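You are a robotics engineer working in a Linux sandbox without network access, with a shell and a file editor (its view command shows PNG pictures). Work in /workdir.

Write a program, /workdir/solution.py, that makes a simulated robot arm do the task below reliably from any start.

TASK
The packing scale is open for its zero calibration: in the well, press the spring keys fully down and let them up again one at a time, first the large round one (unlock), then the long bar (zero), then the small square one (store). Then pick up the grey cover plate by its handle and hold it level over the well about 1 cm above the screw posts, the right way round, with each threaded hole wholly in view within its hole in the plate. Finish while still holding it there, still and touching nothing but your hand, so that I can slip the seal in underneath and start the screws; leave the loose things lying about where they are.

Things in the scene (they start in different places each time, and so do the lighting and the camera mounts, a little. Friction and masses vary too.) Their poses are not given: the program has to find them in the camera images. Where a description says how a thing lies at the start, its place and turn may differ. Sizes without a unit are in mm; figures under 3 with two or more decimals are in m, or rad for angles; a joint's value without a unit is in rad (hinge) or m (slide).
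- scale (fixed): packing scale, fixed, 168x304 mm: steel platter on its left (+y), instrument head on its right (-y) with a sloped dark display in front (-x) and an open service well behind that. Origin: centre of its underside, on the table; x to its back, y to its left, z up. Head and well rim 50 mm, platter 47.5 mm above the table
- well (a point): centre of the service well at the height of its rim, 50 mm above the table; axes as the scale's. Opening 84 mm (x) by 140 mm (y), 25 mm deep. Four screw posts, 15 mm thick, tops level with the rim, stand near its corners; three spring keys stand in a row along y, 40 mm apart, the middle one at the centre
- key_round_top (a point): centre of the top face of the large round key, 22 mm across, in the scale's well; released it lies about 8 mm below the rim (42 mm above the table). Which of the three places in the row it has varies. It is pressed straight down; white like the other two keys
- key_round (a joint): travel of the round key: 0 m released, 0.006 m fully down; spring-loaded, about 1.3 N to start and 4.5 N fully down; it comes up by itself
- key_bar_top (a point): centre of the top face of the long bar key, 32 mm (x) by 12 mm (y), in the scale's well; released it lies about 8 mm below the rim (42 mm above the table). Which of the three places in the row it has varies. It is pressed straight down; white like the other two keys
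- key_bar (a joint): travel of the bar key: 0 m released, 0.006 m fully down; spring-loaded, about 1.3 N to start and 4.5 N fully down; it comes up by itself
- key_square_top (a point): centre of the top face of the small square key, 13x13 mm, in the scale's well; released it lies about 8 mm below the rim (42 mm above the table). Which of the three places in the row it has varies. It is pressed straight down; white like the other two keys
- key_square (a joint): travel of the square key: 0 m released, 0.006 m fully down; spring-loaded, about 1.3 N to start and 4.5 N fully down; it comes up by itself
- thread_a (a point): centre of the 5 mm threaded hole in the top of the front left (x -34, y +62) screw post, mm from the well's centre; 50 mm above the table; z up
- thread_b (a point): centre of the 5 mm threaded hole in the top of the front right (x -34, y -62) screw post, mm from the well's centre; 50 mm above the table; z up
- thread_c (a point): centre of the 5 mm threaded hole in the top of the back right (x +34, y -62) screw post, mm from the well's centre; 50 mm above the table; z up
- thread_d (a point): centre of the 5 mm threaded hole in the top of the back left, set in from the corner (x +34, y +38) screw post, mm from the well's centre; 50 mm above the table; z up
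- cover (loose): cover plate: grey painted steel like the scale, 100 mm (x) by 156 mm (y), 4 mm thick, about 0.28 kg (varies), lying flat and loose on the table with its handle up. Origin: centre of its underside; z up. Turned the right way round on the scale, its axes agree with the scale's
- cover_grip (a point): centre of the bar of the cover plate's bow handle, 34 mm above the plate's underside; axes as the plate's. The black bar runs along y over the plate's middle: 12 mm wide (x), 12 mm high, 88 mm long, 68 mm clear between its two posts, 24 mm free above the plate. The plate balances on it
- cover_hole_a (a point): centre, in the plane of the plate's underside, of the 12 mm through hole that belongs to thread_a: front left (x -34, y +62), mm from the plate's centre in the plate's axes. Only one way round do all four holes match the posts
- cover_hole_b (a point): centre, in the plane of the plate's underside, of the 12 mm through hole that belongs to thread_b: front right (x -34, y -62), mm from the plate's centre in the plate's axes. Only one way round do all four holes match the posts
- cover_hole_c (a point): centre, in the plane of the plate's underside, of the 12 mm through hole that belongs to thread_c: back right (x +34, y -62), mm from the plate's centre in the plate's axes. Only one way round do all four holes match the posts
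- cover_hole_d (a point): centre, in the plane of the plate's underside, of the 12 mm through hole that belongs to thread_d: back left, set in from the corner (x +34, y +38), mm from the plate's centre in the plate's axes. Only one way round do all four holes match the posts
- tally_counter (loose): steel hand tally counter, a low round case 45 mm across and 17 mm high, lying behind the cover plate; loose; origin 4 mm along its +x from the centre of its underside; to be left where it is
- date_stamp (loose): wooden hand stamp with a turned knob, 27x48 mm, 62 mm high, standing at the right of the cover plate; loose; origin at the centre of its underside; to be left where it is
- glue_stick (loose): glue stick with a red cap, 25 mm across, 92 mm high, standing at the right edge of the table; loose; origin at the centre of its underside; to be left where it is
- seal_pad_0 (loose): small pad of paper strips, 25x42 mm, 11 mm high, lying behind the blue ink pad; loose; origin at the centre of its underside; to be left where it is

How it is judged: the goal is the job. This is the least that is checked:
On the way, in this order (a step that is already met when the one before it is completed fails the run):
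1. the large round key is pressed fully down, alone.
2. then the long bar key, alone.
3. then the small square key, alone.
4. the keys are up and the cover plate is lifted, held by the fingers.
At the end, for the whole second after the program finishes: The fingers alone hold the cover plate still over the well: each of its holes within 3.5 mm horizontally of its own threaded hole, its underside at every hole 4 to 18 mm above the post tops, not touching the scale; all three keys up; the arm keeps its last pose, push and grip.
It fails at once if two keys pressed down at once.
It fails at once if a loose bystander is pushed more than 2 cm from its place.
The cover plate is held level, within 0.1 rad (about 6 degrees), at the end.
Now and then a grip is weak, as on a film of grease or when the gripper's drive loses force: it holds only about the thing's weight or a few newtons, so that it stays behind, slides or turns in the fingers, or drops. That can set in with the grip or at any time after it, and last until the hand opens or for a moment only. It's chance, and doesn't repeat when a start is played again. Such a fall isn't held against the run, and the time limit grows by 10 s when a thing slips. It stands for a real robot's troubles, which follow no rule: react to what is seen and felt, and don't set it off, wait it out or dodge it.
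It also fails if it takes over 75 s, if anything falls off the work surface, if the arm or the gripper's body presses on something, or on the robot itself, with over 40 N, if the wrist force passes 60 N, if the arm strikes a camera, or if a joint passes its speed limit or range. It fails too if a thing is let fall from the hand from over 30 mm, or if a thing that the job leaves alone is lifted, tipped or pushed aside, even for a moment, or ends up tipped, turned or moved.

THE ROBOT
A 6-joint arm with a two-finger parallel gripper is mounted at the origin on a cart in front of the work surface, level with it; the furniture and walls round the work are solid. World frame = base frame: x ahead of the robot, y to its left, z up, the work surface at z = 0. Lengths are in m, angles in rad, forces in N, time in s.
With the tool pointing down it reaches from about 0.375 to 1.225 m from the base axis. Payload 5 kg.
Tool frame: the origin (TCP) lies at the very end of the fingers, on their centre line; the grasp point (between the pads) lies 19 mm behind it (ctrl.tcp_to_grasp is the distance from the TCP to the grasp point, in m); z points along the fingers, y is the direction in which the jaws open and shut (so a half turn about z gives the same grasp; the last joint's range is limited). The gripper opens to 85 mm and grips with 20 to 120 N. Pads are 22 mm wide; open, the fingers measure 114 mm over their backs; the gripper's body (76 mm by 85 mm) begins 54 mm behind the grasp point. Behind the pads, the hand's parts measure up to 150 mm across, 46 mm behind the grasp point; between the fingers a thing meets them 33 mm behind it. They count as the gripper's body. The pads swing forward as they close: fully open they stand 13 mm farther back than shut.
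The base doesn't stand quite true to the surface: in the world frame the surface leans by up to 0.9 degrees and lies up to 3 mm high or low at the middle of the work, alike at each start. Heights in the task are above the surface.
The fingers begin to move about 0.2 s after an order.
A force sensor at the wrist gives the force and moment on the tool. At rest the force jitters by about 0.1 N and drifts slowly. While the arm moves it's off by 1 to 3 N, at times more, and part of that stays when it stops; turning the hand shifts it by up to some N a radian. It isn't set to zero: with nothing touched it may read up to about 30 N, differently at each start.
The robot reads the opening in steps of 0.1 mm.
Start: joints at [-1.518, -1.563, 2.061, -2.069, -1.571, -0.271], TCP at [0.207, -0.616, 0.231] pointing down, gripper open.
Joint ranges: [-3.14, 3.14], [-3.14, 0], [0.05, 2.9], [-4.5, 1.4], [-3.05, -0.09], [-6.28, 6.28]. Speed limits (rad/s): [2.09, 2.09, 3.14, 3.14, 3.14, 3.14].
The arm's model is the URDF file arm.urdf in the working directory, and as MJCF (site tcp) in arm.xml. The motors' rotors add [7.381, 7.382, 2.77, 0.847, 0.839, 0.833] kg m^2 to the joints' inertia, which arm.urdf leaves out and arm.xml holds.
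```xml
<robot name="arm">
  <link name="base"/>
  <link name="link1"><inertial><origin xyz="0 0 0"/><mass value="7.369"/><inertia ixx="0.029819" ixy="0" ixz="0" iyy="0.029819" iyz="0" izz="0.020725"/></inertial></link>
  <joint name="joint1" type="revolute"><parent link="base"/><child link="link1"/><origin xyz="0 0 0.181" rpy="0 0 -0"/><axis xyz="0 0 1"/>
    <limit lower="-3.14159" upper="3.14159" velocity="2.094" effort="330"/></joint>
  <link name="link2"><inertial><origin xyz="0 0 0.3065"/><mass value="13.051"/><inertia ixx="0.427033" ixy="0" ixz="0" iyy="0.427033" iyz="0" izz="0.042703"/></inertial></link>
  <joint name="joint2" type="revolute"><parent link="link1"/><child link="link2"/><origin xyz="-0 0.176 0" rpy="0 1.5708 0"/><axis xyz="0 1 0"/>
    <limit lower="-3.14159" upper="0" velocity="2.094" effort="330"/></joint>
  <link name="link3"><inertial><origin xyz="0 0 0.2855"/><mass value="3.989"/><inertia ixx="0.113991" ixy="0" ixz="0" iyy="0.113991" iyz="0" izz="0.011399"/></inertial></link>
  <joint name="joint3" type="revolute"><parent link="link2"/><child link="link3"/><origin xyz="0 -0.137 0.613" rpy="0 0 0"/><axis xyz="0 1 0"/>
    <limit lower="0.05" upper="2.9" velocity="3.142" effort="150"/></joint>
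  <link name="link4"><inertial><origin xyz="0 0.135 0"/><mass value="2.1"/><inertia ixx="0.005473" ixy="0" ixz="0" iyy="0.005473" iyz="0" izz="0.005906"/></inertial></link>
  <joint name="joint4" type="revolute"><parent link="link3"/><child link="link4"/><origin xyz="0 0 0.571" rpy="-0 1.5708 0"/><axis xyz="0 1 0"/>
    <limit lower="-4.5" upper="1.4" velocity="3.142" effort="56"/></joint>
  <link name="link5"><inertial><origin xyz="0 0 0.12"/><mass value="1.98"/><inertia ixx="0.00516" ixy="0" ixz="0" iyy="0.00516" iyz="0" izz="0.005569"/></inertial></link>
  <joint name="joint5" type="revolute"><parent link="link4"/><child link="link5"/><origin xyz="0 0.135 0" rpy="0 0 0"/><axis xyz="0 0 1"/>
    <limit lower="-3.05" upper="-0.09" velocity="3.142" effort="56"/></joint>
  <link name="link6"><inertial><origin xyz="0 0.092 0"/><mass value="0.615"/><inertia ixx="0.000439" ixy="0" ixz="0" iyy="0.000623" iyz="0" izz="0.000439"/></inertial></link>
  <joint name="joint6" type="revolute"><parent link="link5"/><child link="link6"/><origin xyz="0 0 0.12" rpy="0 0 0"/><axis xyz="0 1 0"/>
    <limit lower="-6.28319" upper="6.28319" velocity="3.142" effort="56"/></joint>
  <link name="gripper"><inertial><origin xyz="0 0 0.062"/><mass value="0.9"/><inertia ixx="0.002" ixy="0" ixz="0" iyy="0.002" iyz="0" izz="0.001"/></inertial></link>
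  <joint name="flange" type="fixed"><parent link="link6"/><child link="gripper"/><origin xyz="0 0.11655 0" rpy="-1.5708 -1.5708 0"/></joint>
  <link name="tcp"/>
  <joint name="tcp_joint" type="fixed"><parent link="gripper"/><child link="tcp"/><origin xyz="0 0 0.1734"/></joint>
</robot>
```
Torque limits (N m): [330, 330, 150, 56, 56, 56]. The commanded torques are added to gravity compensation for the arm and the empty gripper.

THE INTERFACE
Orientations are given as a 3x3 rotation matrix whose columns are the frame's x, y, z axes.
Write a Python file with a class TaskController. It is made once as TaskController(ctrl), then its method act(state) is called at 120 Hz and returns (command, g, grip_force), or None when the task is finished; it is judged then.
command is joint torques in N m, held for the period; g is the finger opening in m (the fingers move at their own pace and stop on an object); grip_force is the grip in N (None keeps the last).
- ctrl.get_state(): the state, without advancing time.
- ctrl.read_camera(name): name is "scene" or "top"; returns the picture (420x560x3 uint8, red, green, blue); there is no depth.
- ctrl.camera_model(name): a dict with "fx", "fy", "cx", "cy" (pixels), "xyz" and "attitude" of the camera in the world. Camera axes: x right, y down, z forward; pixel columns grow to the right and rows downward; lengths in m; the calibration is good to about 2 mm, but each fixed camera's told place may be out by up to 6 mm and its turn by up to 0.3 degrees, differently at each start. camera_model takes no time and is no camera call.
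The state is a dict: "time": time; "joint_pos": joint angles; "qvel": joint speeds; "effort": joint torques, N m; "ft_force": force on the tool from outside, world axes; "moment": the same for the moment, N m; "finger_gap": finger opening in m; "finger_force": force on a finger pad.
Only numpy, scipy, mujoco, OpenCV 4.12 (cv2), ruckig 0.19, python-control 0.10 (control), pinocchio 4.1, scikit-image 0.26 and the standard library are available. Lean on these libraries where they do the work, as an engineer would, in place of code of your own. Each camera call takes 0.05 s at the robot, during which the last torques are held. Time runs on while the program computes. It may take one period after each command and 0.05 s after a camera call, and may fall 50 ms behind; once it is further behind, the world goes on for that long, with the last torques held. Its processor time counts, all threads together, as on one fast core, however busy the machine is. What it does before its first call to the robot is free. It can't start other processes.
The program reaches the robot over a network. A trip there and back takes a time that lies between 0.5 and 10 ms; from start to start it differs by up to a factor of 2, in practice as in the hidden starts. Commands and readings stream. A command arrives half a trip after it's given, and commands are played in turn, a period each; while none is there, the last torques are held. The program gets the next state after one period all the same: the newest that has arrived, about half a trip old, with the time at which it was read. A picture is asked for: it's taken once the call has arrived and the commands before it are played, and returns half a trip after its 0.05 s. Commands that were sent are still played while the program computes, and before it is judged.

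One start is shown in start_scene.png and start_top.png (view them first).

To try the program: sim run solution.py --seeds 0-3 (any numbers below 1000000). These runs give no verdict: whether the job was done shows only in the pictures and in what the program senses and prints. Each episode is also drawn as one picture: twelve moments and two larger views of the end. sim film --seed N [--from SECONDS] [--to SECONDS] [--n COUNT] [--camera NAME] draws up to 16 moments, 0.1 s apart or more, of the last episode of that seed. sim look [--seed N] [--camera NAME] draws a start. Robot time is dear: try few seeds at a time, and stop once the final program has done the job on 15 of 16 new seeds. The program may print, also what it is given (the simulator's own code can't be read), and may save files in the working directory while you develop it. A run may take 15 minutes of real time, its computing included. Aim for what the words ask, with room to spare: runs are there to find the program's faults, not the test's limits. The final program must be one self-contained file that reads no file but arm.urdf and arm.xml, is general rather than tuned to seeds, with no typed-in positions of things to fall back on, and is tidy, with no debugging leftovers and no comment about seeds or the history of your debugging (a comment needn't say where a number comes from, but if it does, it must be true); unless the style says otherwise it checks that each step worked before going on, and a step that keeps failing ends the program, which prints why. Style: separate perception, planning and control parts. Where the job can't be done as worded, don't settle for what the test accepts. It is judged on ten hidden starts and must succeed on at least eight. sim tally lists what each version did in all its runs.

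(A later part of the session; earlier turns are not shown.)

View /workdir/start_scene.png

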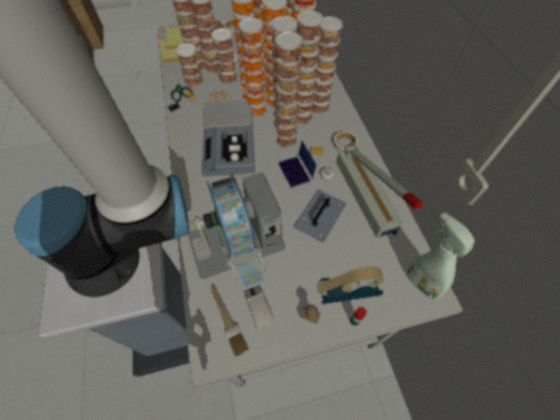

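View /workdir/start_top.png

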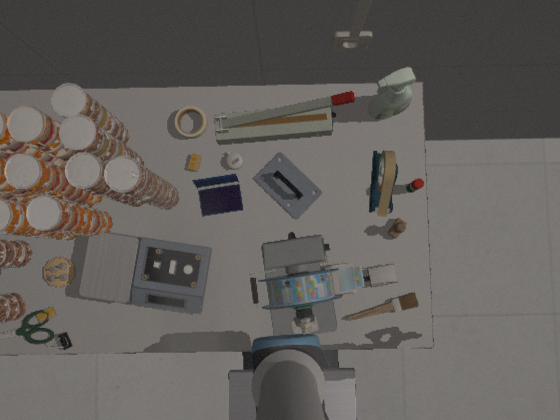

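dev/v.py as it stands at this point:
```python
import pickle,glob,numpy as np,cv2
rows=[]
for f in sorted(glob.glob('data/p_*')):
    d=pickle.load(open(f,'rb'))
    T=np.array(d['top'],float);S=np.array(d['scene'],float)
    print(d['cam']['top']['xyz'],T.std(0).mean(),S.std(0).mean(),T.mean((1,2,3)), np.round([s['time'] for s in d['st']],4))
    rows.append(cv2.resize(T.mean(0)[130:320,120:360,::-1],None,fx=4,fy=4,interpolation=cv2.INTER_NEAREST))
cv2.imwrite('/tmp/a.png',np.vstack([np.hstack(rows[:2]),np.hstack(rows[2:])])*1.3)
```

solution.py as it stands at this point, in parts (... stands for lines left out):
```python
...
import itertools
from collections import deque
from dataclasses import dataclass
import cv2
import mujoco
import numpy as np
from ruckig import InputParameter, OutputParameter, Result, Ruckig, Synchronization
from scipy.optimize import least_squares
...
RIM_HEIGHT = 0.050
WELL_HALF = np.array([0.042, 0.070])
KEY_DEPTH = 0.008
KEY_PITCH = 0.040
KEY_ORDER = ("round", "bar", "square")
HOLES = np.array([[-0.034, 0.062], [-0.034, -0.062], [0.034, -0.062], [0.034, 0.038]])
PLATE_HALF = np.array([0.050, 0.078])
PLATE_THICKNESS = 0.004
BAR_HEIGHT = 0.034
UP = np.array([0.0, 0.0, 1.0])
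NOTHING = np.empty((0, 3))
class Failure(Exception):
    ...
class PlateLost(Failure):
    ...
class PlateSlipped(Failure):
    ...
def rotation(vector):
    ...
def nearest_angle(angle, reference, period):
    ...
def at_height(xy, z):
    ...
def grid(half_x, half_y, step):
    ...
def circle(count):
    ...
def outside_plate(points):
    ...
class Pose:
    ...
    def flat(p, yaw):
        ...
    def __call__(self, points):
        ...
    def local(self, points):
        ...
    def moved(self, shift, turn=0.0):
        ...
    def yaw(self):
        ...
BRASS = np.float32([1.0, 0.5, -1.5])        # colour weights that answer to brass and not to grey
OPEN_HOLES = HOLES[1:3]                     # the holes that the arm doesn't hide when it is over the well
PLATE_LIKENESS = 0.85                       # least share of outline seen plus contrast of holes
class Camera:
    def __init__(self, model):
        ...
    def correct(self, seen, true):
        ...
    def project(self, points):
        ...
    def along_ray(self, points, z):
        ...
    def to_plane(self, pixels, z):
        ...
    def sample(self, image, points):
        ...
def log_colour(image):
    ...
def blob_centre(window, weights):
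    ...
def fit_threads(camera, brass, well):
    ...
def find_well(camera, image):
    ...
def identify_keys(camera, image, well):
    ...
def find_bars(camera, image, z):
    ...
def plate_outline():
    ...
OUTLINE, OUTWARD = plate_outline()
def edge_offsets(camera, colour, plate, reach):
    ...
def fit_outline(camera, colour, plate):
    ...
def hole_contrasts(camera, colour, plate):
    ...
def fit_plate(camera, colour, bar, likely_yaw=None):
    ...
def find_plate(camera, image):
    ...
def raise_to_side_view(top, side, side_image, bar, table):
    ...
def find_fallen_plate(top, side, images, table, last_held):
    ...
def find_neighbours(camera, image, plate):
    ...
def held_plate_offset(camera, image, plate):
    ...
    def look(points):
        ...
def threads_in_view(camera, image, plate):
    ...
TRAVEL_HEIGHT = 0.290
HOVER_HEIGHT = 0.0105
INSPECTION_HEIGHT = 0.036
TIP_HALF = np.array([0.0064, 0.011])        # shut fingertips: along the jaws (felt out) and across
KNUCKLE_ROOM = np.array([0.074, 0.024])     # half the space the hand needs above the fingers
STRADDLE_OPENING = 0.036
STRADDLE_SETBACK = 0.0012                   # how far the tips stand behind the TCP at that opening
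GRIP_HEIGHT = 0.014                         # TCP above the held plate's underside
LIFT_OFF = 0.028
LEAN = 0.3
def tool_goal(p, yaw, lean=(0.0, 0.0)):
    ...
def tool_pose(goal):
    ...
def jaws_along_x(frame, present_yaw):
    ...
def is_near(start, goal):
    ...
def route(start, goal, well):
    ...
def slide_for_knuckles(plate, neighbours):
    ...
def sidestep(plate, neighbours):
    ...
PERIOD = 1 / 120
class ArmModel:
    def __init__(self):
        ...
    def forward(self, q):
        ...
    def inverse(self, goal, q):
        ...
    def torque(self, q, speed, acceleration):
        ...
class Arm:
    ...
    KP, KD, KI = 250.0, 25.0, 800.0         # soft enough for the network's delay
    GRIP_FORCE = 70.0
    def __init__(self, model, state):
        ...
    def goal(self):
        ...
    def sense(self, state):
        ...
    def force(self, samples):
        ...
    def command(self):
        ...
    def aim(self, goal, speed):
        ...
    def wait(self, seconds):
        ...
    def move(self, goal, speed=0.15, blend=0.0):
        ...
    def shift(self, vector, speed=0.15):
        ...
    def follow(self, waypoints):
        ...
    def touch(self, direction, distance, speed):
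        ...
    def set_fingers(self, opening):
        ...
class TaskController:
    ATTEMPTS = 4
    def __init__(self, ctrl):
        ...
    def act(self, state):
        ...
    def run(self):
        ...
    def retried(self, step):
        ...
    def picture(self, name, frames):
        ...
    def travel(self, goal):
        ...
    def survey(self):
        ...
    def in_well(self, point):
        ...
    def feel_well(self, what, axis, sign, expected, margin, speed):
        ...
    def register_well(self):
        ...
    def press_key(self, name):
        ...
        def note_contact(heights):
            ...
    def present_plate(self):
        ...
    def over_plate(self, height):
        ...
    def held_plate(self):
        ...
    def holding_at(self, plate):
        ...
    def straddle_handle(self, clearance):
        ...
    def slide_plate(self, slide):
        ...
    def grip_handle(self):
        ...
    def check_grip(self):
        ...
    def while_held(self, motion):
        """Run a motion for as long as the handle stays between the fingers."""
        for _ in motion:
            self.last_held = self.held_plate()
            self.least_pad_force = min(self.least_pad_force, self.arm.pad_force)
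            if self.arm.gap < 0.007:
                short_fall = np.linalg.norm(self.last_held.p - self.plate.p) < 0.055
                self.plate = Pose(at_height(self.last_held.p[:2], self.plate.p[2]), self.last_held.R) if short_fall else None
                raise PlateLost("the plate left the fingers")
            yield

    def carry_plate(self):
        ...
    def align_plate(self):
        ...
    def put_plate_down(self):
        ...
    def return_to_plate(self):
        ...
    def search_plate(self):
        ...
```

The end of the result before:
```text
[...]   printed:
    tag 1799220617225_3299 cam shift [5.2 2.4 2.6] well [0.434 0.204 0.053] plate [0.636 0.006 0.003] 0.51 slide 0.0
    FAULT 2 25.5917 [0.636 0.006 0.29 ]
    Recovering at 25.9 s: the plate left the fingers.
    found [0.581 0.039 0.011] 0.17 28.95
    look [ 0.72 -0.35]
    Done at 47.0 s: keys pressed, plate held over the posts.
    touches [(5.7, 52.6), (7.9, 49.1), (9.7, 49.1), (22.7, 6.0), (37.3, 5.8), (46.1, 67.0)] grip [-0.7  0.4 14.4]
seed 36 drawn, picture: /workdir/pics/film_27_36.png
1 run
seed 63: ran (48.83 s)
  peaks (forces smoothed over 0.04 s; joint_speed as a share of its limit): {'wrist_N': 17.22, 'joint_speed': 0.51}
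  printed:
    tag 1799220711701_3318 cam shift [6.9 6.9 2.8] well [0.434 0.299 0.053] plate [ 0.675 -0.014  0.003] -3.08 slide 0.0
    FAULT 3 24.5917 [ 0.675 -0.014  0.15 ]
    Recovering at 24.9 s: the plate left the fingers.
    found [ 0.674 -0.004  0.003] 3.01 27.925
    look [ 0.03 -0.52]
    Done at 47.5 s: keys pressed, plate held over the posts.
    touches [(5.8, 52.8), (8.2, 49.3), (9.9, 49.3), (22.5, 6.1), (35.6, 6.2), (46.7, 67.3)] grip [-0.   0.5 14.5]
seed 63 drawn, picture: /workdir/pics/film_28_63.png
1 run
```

```bash
cd /workdir; sed -n '1,20p;385,760p' solution.py; awk 'length>120' solution.py; python -m pyflakes solution.py 2>&1 | head; wc -l solution.py
```

```text
"""Zero-calibrate the packing scale, then hold its cover plate over the screw posts.

The top camera finds the well, the keys and the plate. As its told pose is some
millimetres out, the shut fingertips then feel for the rim and two walls of the
well, which ties the picture to the arm. The plate's place in the hand is
measured in the same camera, just over the well, and its height by touching it
to the posts. A plate that slipped or fell is gripped afresh.

Parts: geometry, perception, planning, control, and the task that joins them.
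"""
import itertools
from collections import deque
from dataclasses import dataclass

import cv2
import mujoco
import numpy as np
from ruckig import InputParameter, OutputParameter, Result, Ruckig, Synchronization
from scipy.optimize import least_squares

TRAVEL_HEIGHT = 0.290
HOVER_HEIGHT = 0.0105
INSPECTION_HEIGHT = 0.036
TIP_HALF = np.array([0.0064, 0.011])        # shut fingertips: along the jaws (felt out) and across
KNUCKLE_ROOM = np.array([0.074, 0.024])     # half the space the hand needs above the fingers
STRADDLE_OPENING = 0.036
STRADDLE_SETBACK = 0.0012                   # how far the tips stand behind the TCP at that opening
GRIP_HEIGHT = 0.014                         # TCP above the held plate's underside
LIFT_OFF = 0.028
LEAN = 0.3


def tool_goal(p, yaw, lean=(0.0, 0.0)):
    return np.r_[p, lean[0], lean[1], yaw]


def tool_pose(goal):
    return Pose(goal[:3], rotation([goal[3], goal[4], 0]) @ rotation(goal[5] * UP) @ np.diag([1.0, -1.0, -1.0]))


def jaws_along_x(frame, present_yaw):
    """The nearer of the two tool yaws with the jaws along the frame's x."""
    return nearest_angle(frame.yaw + np.pi / 2, present_yaw, np.pi)


def is_near(start, goal):
    """Whether the tool can go from one goal to the other without rising over the clutter."""
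    return np.linalg.norm(goal[:2] - start[:2]) < 0.05 and abs(goal[5] - start[5]) < 0.3


def route(start, goal, well):
    """Waypoints from one tool goal to another, each with the distance at which to blend into the next.

    The tool goes up, across at travel height and round the base, and down. It comes to the well and
    leaves it over the right-hand end of the scale, clear of whatever stands behind the scale.
    """
    if is_near(start, goal):
        return [(goal, 0.0)]
    rise, cruise = start.copy(), goal.copy()
    rise[2] = cruise[2] = TRAVEL_HEIGHT
    ends = (rise, cruise)
    vias = []
    bearings = [np.arctan2(end[1], end[0]) for end in ends]
    if abs(bearings[1] - bearings[0]) > 1.2:
        radius, bearing = max(np.linalg.norm(end[:2]) for end in ends), np.mean(bearings)
        vias.append((np.r_[radius * np.cos(bearing), radius * np.sin(bearing), (rise + cruise)[2:] / 2], 0.15))
    gate = well([0, -0.100, 0])[:2]
    leaving, coming = (np.linalg.norm(end[:2] - well.p[:2]) < 0.1 for end in ends)
    if leaving and not coming:
        vias.insert(0, (np.r_[gate, rise[2:]], 0.04))
    if coming and not leaving:
        vias.append((np.r_[gate, cruise[2:]], 0.04))
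    return [(rise, 0.02), *vias, (cruise, 0.02), (goal, 0.0)]


def slide_for_knuckles(plate, neighbours):
    """How far to slide the plate along its x so that the upright hand fits over it.

    Never towards the base: the hand would have to lean that way, which dips the arm's wrist.
    """
    x, y = plate.local(neighbours)[:, :2].T
    nearest, room = {}, {}
    for side in (-1, 1):
        nearest[side] = np.min(side * x[(side * x > 0) & (abs(y) < KNUCKLE_ROOM[1])], initial=1.0)
        room[side] = np.min(side * x[(side * x > 0) & (abs(y) < PLATE_HALF[1])], initial=1.0) - PLATE_HALF[0]
    side = min(nearest, key=nearest.get)
    slide = min(KNUCKLE_ROOM[0] - nearest[side], room[-side] - 0.006, (nearest[-side] - nearest[side]) / 2)
    outward = -side * plate.R[:, 0] @ plate.p / np.linalg.norm(plate.p)
    return -side * slide if slide > 0.003 and outward > -0.4 else 0.0


def sidestep(plate, neighbours):
    """A small shift, in the plate's frame, that keeps it from brushing its neighbours on the way up."""
    points = plate.local(neighbours)
    shifts = at_height(np.vstack([[0, 0], 0.008 * circle(8)]), 0)
    return max(shifts, key=lambda shift: np.min(outside_plate(points - shift), initial=0.012))


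# ----------------------------------------------------------------------- control

PERIOD = 1 / 120


class ArmModel:
    def __init__(self):
        self.model = mujoco.MjModel.from_xml_path("arm.xml")
        self.model.opt.gravity[:] = 0       # the robot adds the gravity torques itself
        self.data = mujoco.MjData(self.model)

    def forward(self, q):
        self.data.qpos[:] = q
        mujoco.mj_kinematics(self.model, self.data)
        mujoco.mj_comPos(self.model, self.data)
        tcp = self.data.site("tcp")
        return Pose(tcp.xpos.copy(), tcp.xmat.reshape(3, 3).copy())

    def inverse(self, goal, q):
        """Joint angles for a pose close to that of q."""
        jacobian = np.zeros((6, 6))
        for _ in range(2):
            pose = self.forward(q)
            mujoco.mj_jacSite(self.model, self.data, jacobian[:3], jacobian[3:], self.model.site("tcp").id)
            q = q + np.linalg.solve(jacobian, np.r_[goal.p - pose.p, np.cross(pose.R.T, goal.R.T).sum(0) / 2])
        return q

    def torque(self, q, speed, acceleration):
        self.forward(q)
        self.data.qvel[:], self.data.qacc[:] = speed, acceleration
        mujoco.mj_comVel(self.model, self.data)
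        torque = np.zeros(6)
        mujoco.mj_rne(self.model, self.data, 1, torque)
        return torque + self.model.dof_armature * acceleration


class Arm:
    """Follows jerk-limited tool paths by computed torque. Its motions are generators, a step per period."""
    KP, KD, KI = 250.0, 25.0, 800.0         # soft enough for the network's delay
    GRIP_FORCE = 70.0

    def __init__(self, model, state):
        self.model = model
        self.forces = deque(maxlen=12)
        self.sense(state)
        self.generator, self.path, self.step = Ruckig(6, PERIOD), InputParameter(6), OutputParameter(6)
        self.path.synchronization = Synchronization.Phase
        self.path.current_position = list(tool_goal(self.pose.p, self.pose.yaw))
        self.q_ref = model.inverse(tool_pose(self.goal), np.array(state["joint_pos"]))
        self.speed_ref, self.integral = np.zeros(6), np.zeros(6)
        self.opening = state["finger_gap"]
        self.aim(self.goal, 0.1)

    @property
    def goal(self):
        """The tool goal that the servo follows at this moment."""
        return np.array(self.path.current_position)

    def sense(self, state):
        self.state = state
        self.pose = self.model.forward(state["joint_pos"])
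        self.gap, self.pad_force = state["finger_gap"], state["finger_force"]
        self.forces.append(np.array(state["ft_force"]))

    def force(self, samples):
        return np.mean(list(self.forces)[-samples:], axis=0)

    def command(self):
        q, speed = self.state["joint_pos"], self.state["qvel"]
        error = self.q_ref - q
        self.integral += self.KI * error * PERIOD
        feedback = self.KP * error + self.KD * (self.speed_ref - speed) + self.integral
        self.arrived = self.generator.update(self.path, self.step) == Result.Finished
        self.step.pass_to_input(self.path)
        q_next = self.model.inverse(tool_pose(self.goal), self.q_ref)
        speed_next = (q_next - self.q_ref) / PERIOD
        acceleration = (speed_next - self.speed_ref) / PERIOD
        self.q_ref, self.speed_ref = q_next, speed_next
        return self.model.torque(q, speed, acceleration + feedback), self.opening, self.GRIP_FORCE

    def aim(self, goal, speed):
        self.path.target_position = list(goal)
        self.path.max_velocity = [speed] * 3 + [0.6, 0.6, 1.6]
        self.path.max_acceleration = [1.0] * 3 + [2.0, 2.0, 4.0]
        self.path.max_jerk = [10.0] * 3 + [20.0, 20.0, 30.0]
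        self.arrived = False

    def wait(self, seconds):
        for _ in range(round(seconds / PERIOD)):
            yield

    def move(self, goal, speed=0.15, blend=0.0):
        """Move in a line; with a blend distance, hand over to the next motion that far before the goal."""
        self.aim(goal, speed)
        while not self.arrived and np.linalg.norm((self.goal - goal) * [1, 1, 1, 0.3, 0.3, 0.1]) >= blend:
            yield

    def shift(self, vector, speed=0.15):
        yield from self.move(self.goal + np.r_[vector, 0, 0, 0], speed)

    def follow(self, waypoints):
        for goal, blend in waypoints:
            yield from self.move(goal, 0.4, blend)

    def touch(self, direction, distance, speed):
        """Move until the tool meets something, and ease off. Returns the TCP at contact, or None."""
        yield from self.wait(0.15)
        force_at_rest, pad_at_rest = self.force(8), self.pad_force
        self.aim(self.goal + np.r_[distance * direction, 0, 0, 0], speed)
        while not self.arrived:
            yield
            felt_by_pads = pad_at_rest < 0.25 and self.pad_force > 0.5
            if felt_by_pads or (force_at_rest - self.force(2)) @ direction > 5.0:
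                contact = self.pose.p
                yield from self.move(np.r_[contact - 0.001 * direction, self.goal[3:]])
                return contact
        return None

    def set_fingers(self, opening):
        """Order an opening and wait until the fingers have reached it or stand on something."""
        self.opening = opening
        yield from self.wait(0.25)
        gaps = deque(maxlen=round(0.15 / PERIOD))
        while abs(self.gap - opening) > 0.001 and (len(gaps) < gaps.maxlen or np.ptp(gaps) > 0.0003):
            gaps.append(self.gap)
            yield


# -------------------------------------------------------------------------- task

class TaskController:
    ATTEMPTS = 4

    def __init__(self, ctrl):
        cv2.setNumThreads(1)
        model = ArmModel()
        self.ctrl = ctrl
        self.top, self.side = (Camera(ctrl.camera_model(name)) for name in ("top", "scene"))
        self.arm = Arm(model, ctrl.get_state())
        self.out_of_view = tool_goal(at_height(self.arm.pose.p[:2], TRAVEL_HEIGHT), self.arm.pose.yaw)
        self.well = self.keys = self.start_image = None
        self.plate = None                   # where the plate lies, or would be put down
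        self.neighbours = None              # points of the things close round it there
        self.tcp_in_plate = None            # the grip: the TCP in the plate's frame,
        self.yaw_in_plate = None            # and the tool's yaw less the plate's
        self.least_pad_force = None         # since the fingers closed
        self.last_held = None               # the plate's last known pose
        self.job = self.run()

    def act(self, state):
        self.arm.sense(state)
        try:
            next(self.job)
        except StopIteration:
            return None
        except Failure as failure:
            print(f"Stopped at {state['time']:.1f} s: {failure}.")
            return None
        return self.arm.command()

    def run(self):
        yield from self.retried(self.survey)
        yield from self.register_well()
        for name in KEY_ORDER:
            yield from self.retried(lambda: self.press_key(name))
        yield from self.present_plate()
        print(f"Done at {self.arm.state['time']:.1f} s: keys pressed, plate held over the posts.")

    def retried(self, step):
        for attempts_left in reversed(range(self.ATTEMPTS)):
            try:
                return (yield from step())
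            except Failure as failure:
                if not attempts_left:
                    raise
                print(f"Trying again: {failure}.")

    def picture(self, name, frames):
        """The mean of a few frames; the servo gets some periods before each, as torques are held meanwhile."""
        images = []
        for _ in range(frames):
            yield from self.arm.wait(0.06)
            images.append(self.ctrl.read_camera(name))
        return np.mean(images, axis=0, dtype=np.float32)

    def travel(self, goal):
        yield from self.arm.follow(route(self.arm.goal, goal, self.well))

    def survey(self):
        image = self.start_image = yield from self.picture("top", 4)
        self.well = find_well(self.top, image)
        self.keys = identify_keys(self.top, image, self.well)
        self.plate = find_plate(self.top, image)
        self.neighbours = find_neighbours(self.top, image, self.plate)

    # The scale

    def in_well(self, point):
        return tool_goal(self.well(point), jaws_along_x(self.well, self.arm.goal[5]))

    def feel_well(self, what, axis, sign, expected, margin, speed):
        """Feel along one of the well's axes for a surface, and shift the well's pose to agree with it."""
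        direction = sign * self.well.R[:, axis]
        contact = yield from self.arm.touch(direction, 2 * margin, speed)
        if contact is None:
            raise Failure(f"the well's {what} is not where it was seen")
        self.well = self.well.moved(np.eye(3)[axis] * (self.well.local(contact)[axis] - expected))

    def register_well(self):
        """Feel for the rim and two walls, and correct all that the top camera has seen."""
        arm, seen = self.arm, self.well.p
        front, left = TIP_HALF[0] - WELL_HALF[0], WELL_HALF[1] - TIP_HALF[1]
        depth, margin = -0.0035, 0.016
        arm.opening = 0.0
        yield from self.travel(self.in_well([-WELL_HALF[0], HOLES[0, 1], 0.009]))
        yield from self.feel_well("rim", 2, -1, 0.0, 0.009, 0.010)
        yield from arm.move(self.in_well([0, left - margin, 0.006]))
        yield from arm.move(self.in_well([0, left - margin, depth]))
        yield from self.feel_well("left wall", 1, 1, left, margin, 0.020)
        yield from arm.move(self.in_well([0, 0.035, depth]))
        yield from arm.move(self.in_well([front + margin, 0.030, depth]))
        yield from self.feel_well("front wall", 0, -1, front, margin, 0.020)
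        shift = self.well.p - seen
        self.top.correct(seen, self.well.p)
        self.plate = self.last_held = Pose(self.plate.p + shift, self.plate.R)
        self.neighbours = self.neighbours + shift

    def press_key(self, name):
        """Press a key against its end stop, and feel it follow the fingertips back up."""
        arm = self.arm
        above = self.in_well([0, self.keys[name], -0.0035])
        yield from arm.move(above)
        yield from arm.wait(0.1)
        force_at_rest = arm.force(6)[2]
        pressed, released = [], []

        def note_contact(heights):
            if arm.pad_force > 0.25:
                heights.append(self.well.local(arm.pose.p)[2])

        arm.aim(self.in_well([0, self.keys[name], -0.018]), 0.008)
        while not arm.arrived and arm.force(2)[2] - force_at_rest < 8.0:
            note_contact(pressed)
            yield
        yield from arm.move(np.r_[above[:2], arm.pose.p[2] - 0.0005, above[3:]])
        yield from arm.wait(0.3)
        held_force = arm.force(12)[2] - force_at_rest
        for _ in arm.move(above, 0.020):
            note_contact(released)
            yield
        if not pressed or abs(pressed[0] + KEY_DEPTH) > 0.003:
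            raise Failure(f"the {name} key was not felt at its height")
        if pressed[0] - min(pressed) < 0.003 or held_force < 5.0:
            raise Failure(f"the {name} key did not go fully down")
        if not released or pressed[0] - max(released) > 0.001:
            raise Failure(f"the {name} key did not come up again")

    # The plate

    def present_plate(self):
        """Pick the plate up and hold it over the posts, gripping it afresh whenever it slips."""
        reach_plate = self.straddle_handle(0.010)
        for _ in range(self.ATTEMPTS + 1):
            try:
                yield from reach_plate
                yield from self.grip_handle()
                yield from self.while_held(self.carry_plate())
                yield from self.while_held(self.align_plate())
                return
            except PlateSlipped as trouble:
                reason, reach_plate = trouble, self.put_plate_down()
            except PlateLost as trouble:
                reason, reach_plate = trouble, self.return_to_plate()
            print(f"Recovering at {self.arm.state['time']:.1f} s: {reason}.")
        raise Failure(f"the plate could not be held ({reason})")

    def over_plate(self, height):
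        """The upright tool goal across the handle, at a height above the lying plate's underside."""
        return tool_goal(self.plate(height * UP), jaws_along_x(self.plate, self.arm.goal[5]))

    def held_plate(self):
        """The plate's pose, if it is where it is thought to be in the hand."""
        return Pose.flat(self.arm.pose.p, self.arm.pose.yaw - self.yaw_in_plate).moved(-self.tcp_in_plate)

    def holding_at(self, plate):
        """The tool goal that puts the held plate at a pose."""
        yaw = nearest_angle(plate.yaw + self.yaw_in_plate, self.arm.goal[5], 2 * np.pi)
        return tool_goal(plate(self.tcp_in_plate), yaw)

    def straddle_handle(self, clearance):
        """Bring the open fingers over the handle, the tips a clearance above the plate."""
        self.arm.opening = STRADDLE_OPENING
        slide = slide_for_knuckles(self.plate, self.neighbours)
        if slide:
            yield from self.slide_plate(slide)
        yield from self.travel(self.over_plate(PLATE_THICKNESS + clearance))

    def slide_plate(self, slide):
                self.plate = Pose(at_height(self.last_held.p[:2], self.plate.p[2]), self.last_held.R) if short_fall else None
871 solution.py
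```

```bash
cd /workdir; python - <<'E'
s=open('solution.py').read()
def rep(a,b,n=1):
    global s
    assert s.count(a)==n,(a,s.count(a))
    s=s.replace(a,b)
rep('''                short_fall = np.linalg.norm(self.last_held.p - self.plate.p) < 0.055
                self.plate = Pose(at_height(self.last_held.p[:2], self.plate.p[2]), self.last_held.R) if short_fall else None
''','''                just_below = Pose(at_height(self.last_held.p[:2], self.plate.p[2]), self.last_held.R)
                short_fall = np.linalg.norm(self.last_held.p - self.plate.p) < 0.055
                self.plate = just_below if short_fall else None
''')
rep('''        """Press a key against its end stop, and feel it follow the fingertips back up."""
''','''        """Press a key against its end stop, and feel it follow the fingertips back up.

        Fully down is judged by the force, well above the spring's: the stop is felt after about 4 mm.
        """
''')
rep('''LIFT_OFF = 0.028
LEAN = 0.3
''','''LIFT_OFF = 0.028                            # first lift, above any low thing beside the plate
LEAN = 0.3                                  # tilt of the hand when it reaches in beside something tall
''')
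open('solution.py','w').write(s)
E
cat > dev/stress.py <<'E'
import sys;sys.path.insert(0,'.')
from solution import *
rng=np.random.default_rng(1);g,p,o=Ruckig(6,PERIOD),InputParameter(6),OutputParameter(6);p.synchronization=Synchronization.Phase
class A:pass
a=A();a.path=p;p.current_position=[.5,0,.1,0,0,-1];bad=0;N=40000
for i in range(N):
    c=np.array(p.current_position);d=rng.normal(size=6)*10.**rng.choice([-17,-9,-6,-4,-3,-2,-1],6)*(rng.random(6)<.7)
    Arm.aim(a,np.clip(c+d,-2,2),rng.choice([.008,.02,.15,.4]) if np.abs(p.current_velocity).max()<1e-9 else rng.choice([.15,.4]))
    try:
        for k in range(rng.choice([5,30,300])):
            r=g.update(p,o);o.pass_to_input(p)
            if r==Result.Finished:break
            assert r==Result.Working
    except Exception as e:
        bad+=1;p.current_velocity=[0]*6;p.current_acceleration=[0]*6
        if bad<3:print(type(e),str(e)[:900])
print(bad,N)
E
python dev/stress.py
```

```text
0 40000
```

```bash
cd /workdir; sim run solution.py --seeds 1000-1003; sim run solution.py --seeds 1004-1007
```

```text
seed 1000: ran (34.07 s)
  peaks (forces smoothed over 0.04 s; joint_speed as a share of its limit): {'wrist_N': 19.52, 'joint_speed': 0.46}
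  printed:
    Done at 32.8 s: keys pressed, plate held over the posts.
seed 1001: ran (33.82 s)
  peaks (forces smoothed over 0.04 s; joint_speed as a share of its limit): {'wrist_N': 20.98, 'joint_speed': 0.46}
  printed:
    Done at 32.5 s: keys pressed, plate held over the posts.
seed 1002: ran (35.86 s)
  peaks (forces smoothed over 0.04 s; joint_speed as a share of its limit): {'wrist_N': 18.33, 'joint_speed': 0.51}
  printed:
    Done at 34.5 s: keys pressed, plate held over the posts.
seed 1003: ran (37.81 s)
  peaks (forces smoothed over 0.04 s; joint_speed as a share of its limit): {'wrist_N': 19.2, 'joint_speed': 0.51}
  printed:
    Done at 36.5 s: keys pressed, plate held over the posts.
seed 1000 drawn, picture: /workdir/pics/film_32_1000.png
seed 1001 drawn, picture: /workdir/pics/film_32_1001.png
seed 1002 drawn, picture: /workdir/pics/film_32_1002.png
seed 1003 drawn, picture: /workdir/pics/film_32_1003.png
4 run
seed 1004: ran (40.43 s)
  peaks (forces smoothed over 0.04 s; joint_speed as a share of its limit): {'wrist_N': 20.82, 'joint_speed': 0.48}
  printed:
    Recovering at 24.2 s: the plate left the fingers.
    Done at 39.1 s: keys pressed, plate held over the posts.
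seed 1005: ran (35.4 s)
  peaks (forces smoothed over 0.04 s; joint_speed as a share of its limit): {'wrist_N': 18.51, 'joint_speed': 0.51}
  printed:
    Done at 34.1 s: keys pressed, plate held over the posts.
seed 1006: ran (34.97 s)
  peaks (forces smoothed over 0.04 s; joint_speed as a share of its limit): {'wrist_N': 19.0, 'joint_speed': 0.51}
  printed:
    Done at 33.7 s: keys pressed, plate held over the posts.
seed 1007: ran (41.98 s, 0.05 s of it while the program computed)
  peaks (forces smoothed over 0.04 s; joint_speed as a share of its limit): {'wrist_N': 19.65, 'joint_speed': 0.46}
  printed:
    Recovering at 28.0 s: the grip is weak.
    Done at 40.7 s: keys pressed, plate held over the posts.
seed 1004 drawn, picture: /workdir/pics/film_36_1004.png
seed 1005 drawn, picture: /workdir/pics/film_36_1005.png
seed 1006 drawn, picture: /workdir/pics/film_36_1006.png
seed 1007 drawn, picture: /workdir/pics/film_36_1007.png
4 run
```

```bash
cd /workdir; sim run solution.py --seeds 1008-1011; sim run solution.py --seeds 1012-1015; sim tally
cat > dev/ends.py <<'E'
import cv2,glob,numpy as np
T=[]
for s in range(1000,1016):
    I=cv2.imread(glob.glob(f'pics/film_*_{s}.png')[0])[675:,:600]
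    f=np.log(I.astype('f')+10)@np.float32([-1.5,.5,1]);f-=cv2.medianBlur(f,5)*0+cv2.blur(f,(11,11))
    r=f[235:310,205:275];y,x=np.nonzero(r>.6*r.max());y,x=int(y.mean())+235,int(x.mean())+205
    t=np.clip(cv2.resize(I[y-32:y+32,x-40:x+24],None,fx=7,fy=7,interpolation=cv2.INTER_CUBIC)*1.25,0,255).astype('u1');cv2.putText(t,str(s),(5,25),0,.8,(0,0,255),2);T.append(t)
cv2.imwrite('/tmp/a.png',np.vstack([np.hstack(T[k:k+4]) for k in range(0,16,4)]))
E
python dev/ends.py
```

View /tmp/a.png

```text
seed 1008: ran (34.36 s)
  peaks (forces smoothed over 0.04 s; joint_speed as a share of its limit): {'wrist_N': 19.56, 'joint_speed': 0.57}
  printed:
    Done at 33.0 s: keys pressed, plate held over the posts.
seed 1009: ran (35.38 s)
  peaks (forces smoothed over 0.04 s; joint_speed as a share of its limit): {'wrist_N': 20.05, 'joint_speed': 0.61}
  printed:
    Done at 34.1 s: keys pressed, plate held over the posts.
seed 1010: ran (35.13 s)
  peaks (forces smoothed over 0.04 s; joint_speed as a share of its limit): {'wrist_N': 17.7, 'joint_speed': 0.51}
  printed:
    Done at 33.8 s: keys pressed, plate held over the posts.
seed 1011: ran (36.09 s)
  peaks (forces smoothed over 0.04 s; joint_speed as a share of its limit): {'wrist_N': 20.08, 'joint_speed': 0.51}
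  printed:
    Done at 34.8 s: keys pressed, plate held over the posts.
seed 1008 drawn, picture: /workdir/pics/film_40_1008.png
seed 1009 drawn, picture: /workdir/pics/film_40_1009.png
seed 1010 drawn, picture: /workdir/pics/film_40_1010.png
seed 1011 drawn, picture: /workdir/pics/film_40_1011.png
4 run
seed 1012: ran (35.55 s)
  peaks (forces smoothed over 0.04 s; joint_speed as a share of its limit): {'wrist_N': 18.63, 'joint_speed': 0.64}
  printed:
    Done at 34.2 s: keys pressed, plate held over the posts.
seed 1013: ran (33.22 s)
  peaks (forces smoothed over 0.04 s; joint_speed as a share of its limit): {'wrist_N': 19.48, 'joint_speed': 0.47}
  printed:
    Done at 31.9 s: keys pressed, plate held over the posts.
seed 1014: ran (34.61 s)
  peaks (forces smoothed over 0.04 s; joint_speed as a share of its limit): {'wrist_N': 19.6, 'joint_speed': 0.51}
  printed:
    Done at 33.3 s: keys pressed, plate held over the posts.
seed 1015: ran (34.3 s)
  peaks (forces smoothed over 0.04 s; joint_speed as a share of its limit): {'wrist_N': 19.45, 'joint_speed': 0.51}
  printed:
    Done at 33.0 s: keys pressed, plate held over the posts.
seed 1012 drawn, picture: /workdir/pics/film_44_1012.png
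seed 1013 drawn, picture: /workdir/pics/film_44_1013.png
seed 1014 drawn, picture: /workdir/pics/film_44_1014.png
seed 1015 drawn, picture: /workdir/pics/film_44_1015.png
4 run
versions 1-5: 8 runs
version 6, dev/v2.py: 1 runs, on seeds 1; peak wrist force 20 N, highest fall 0 mm, largest shift of a thing to be left alone 0 mm
version 7, dev/v2.py: 1 runs, on seeds 2; peak wrist force 34 N, highest fall 0 mm, largest shift of a thing to be left alone 0 mm
version 8, dev/v2.py: 1 runs, on seeds 1; peak wrist force 20 N, highest fall 0 mm, largest shift of a thing to be left alone 0 mm
version 9, dev/w.py: 4 runs, on seeds 0,22,82,91; peak wrist force 20 N, highest fall 0 mm, largest shift of a thing to be left alone 0 mm
version 10, dev/d.py: 1 runs, on seeds 71; peak wrist force 20 N, highest fall 109 mm, largest shift of a thing to be left alone 0 mm
version 11, dev/d.py: 4 runs, on seeds 3-5,7; peak wrist force 60 N, highest fall 187 mm, largest shift of a thing to be left alone 0 mm
version 12, dev/w.py: 4 runs, on seeds 7,70,76,94; peak wrist force 19 N, highest fall 0 mm, largest shift of a thing to be left alone 0 mm
version 13, dev/d0.py: 1 runs, on seeds 29; peak wrist force 20 N, highest fall 1 mm, largest shift of a thing to be left alone 0 mm
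version 14, dev/d1.py: 1 runs, on seeds 6; peak wrist force 20 N, highest fall 0 mm, largest shift of a thing to be left alone 0 mm
version 15, dev/d2.py: 1 runs, on seeds 36; peak wrist force 21 N, highest fall 208 mm, largest shift of a thing to be left alone 0 mm
version 16, dev/d3.py: 1 runs, on seeds 63; peak wrist force 17 N, highest fall 166 mm, largest shift of a thing to be left alone 0 mm
version 17, solution.py as it stands: 16 runs, on seeds 1000-1015; peak wrist force 21 N, highest fall 0 mm, largest shift of a thing to be left alone 0 mm
```

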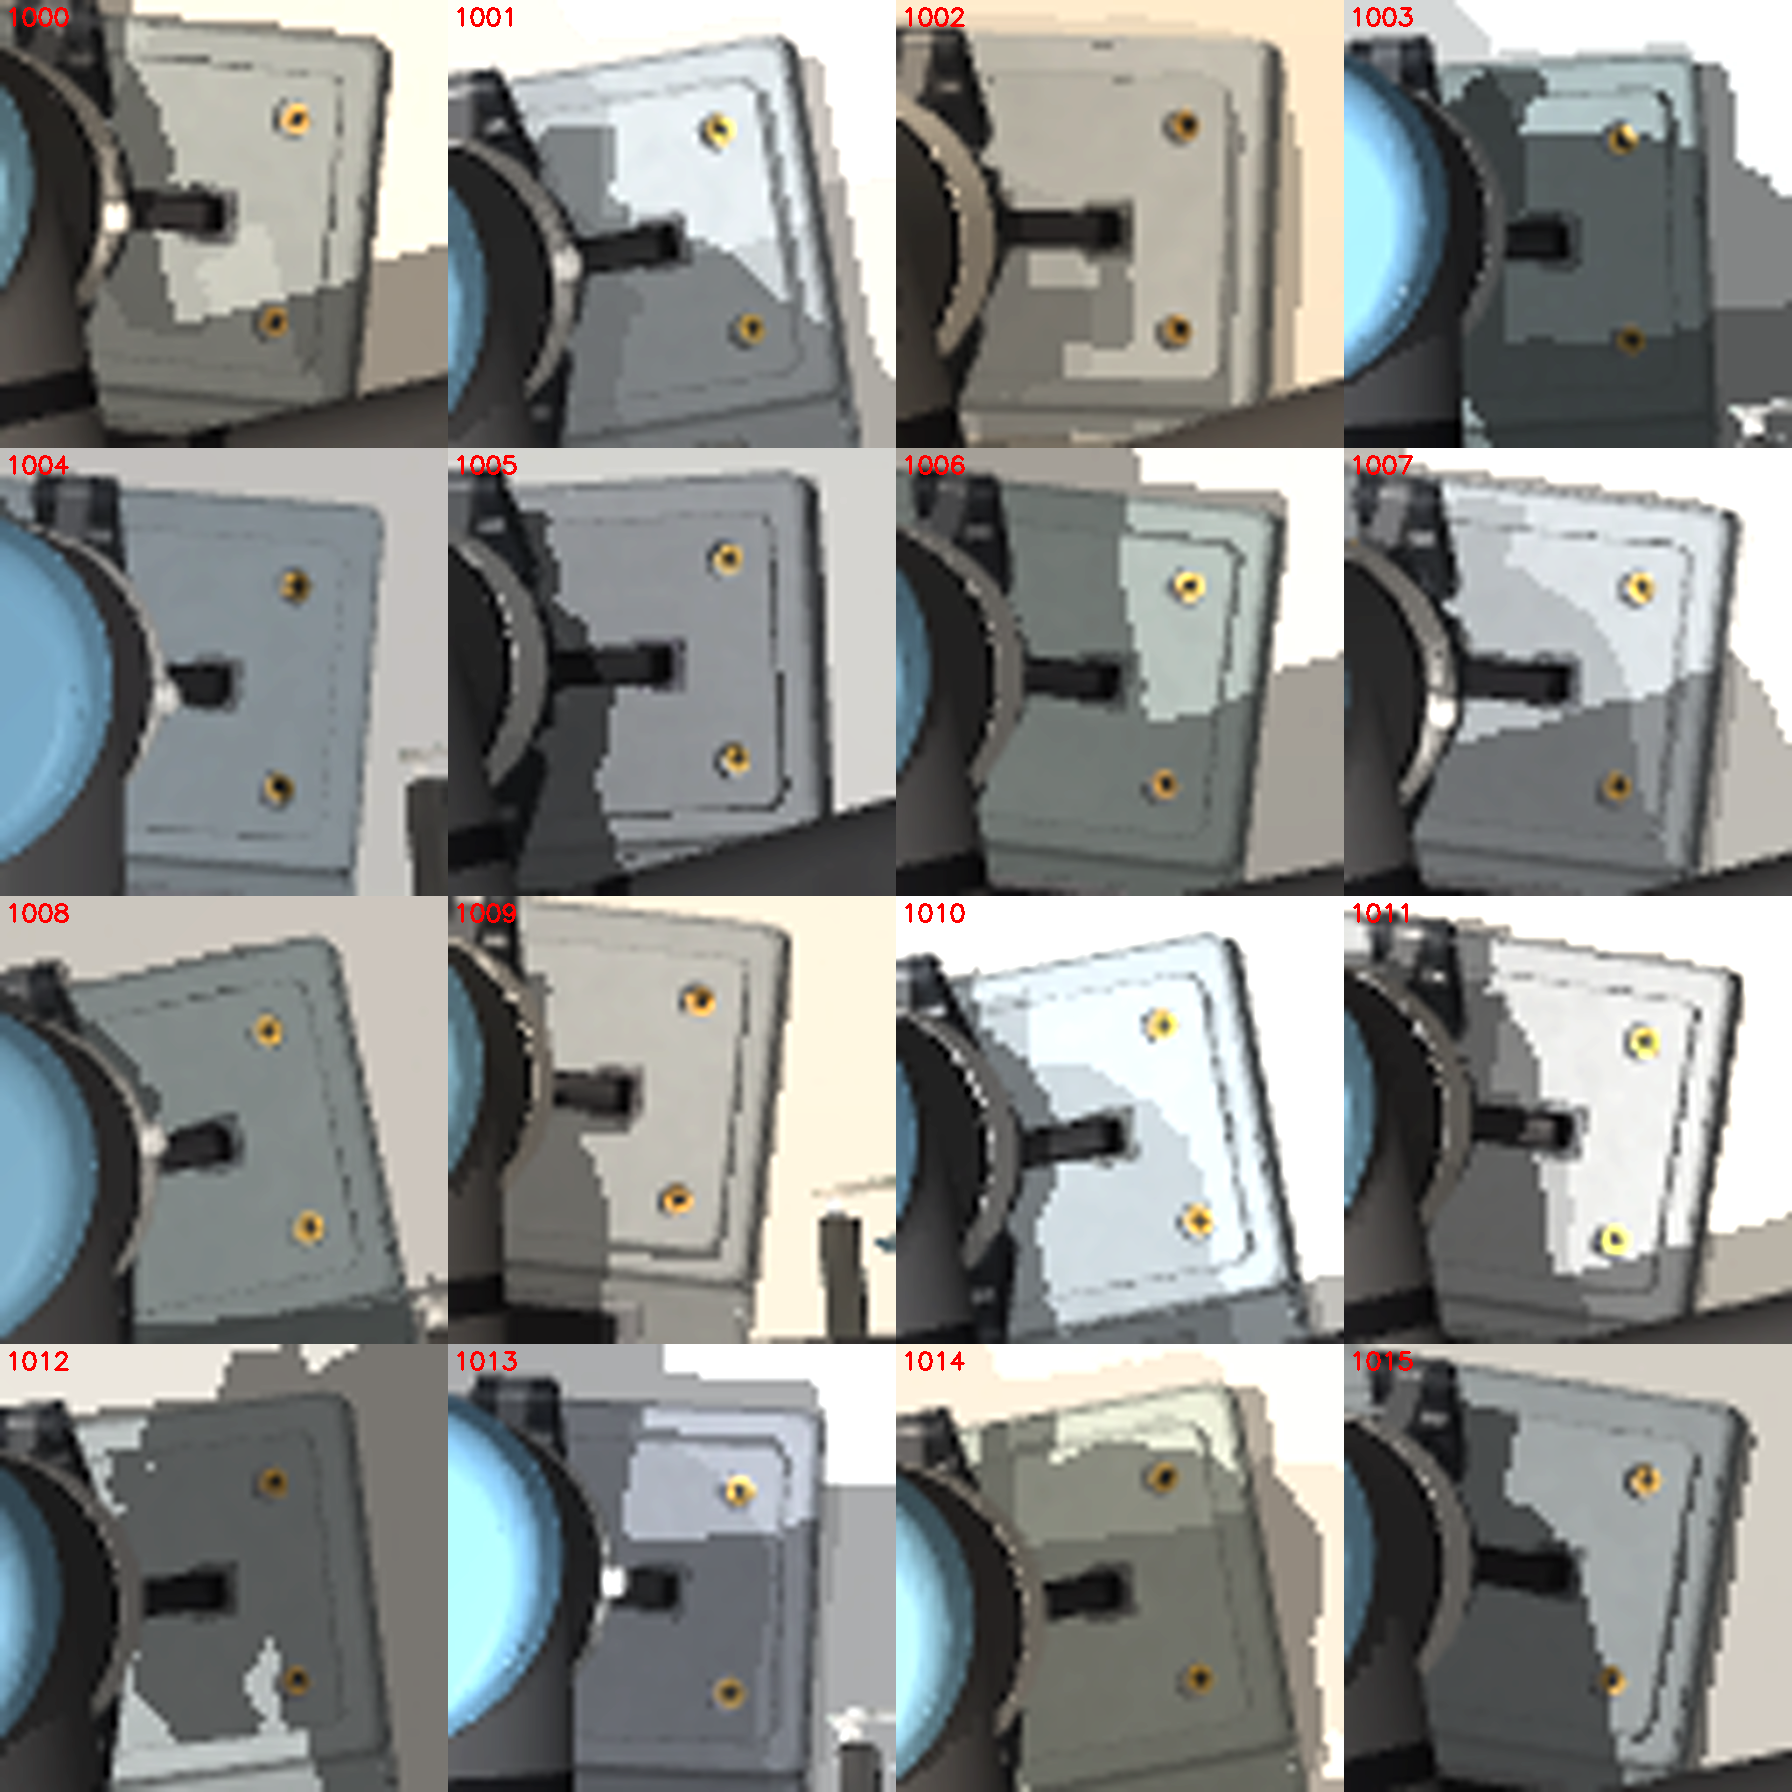

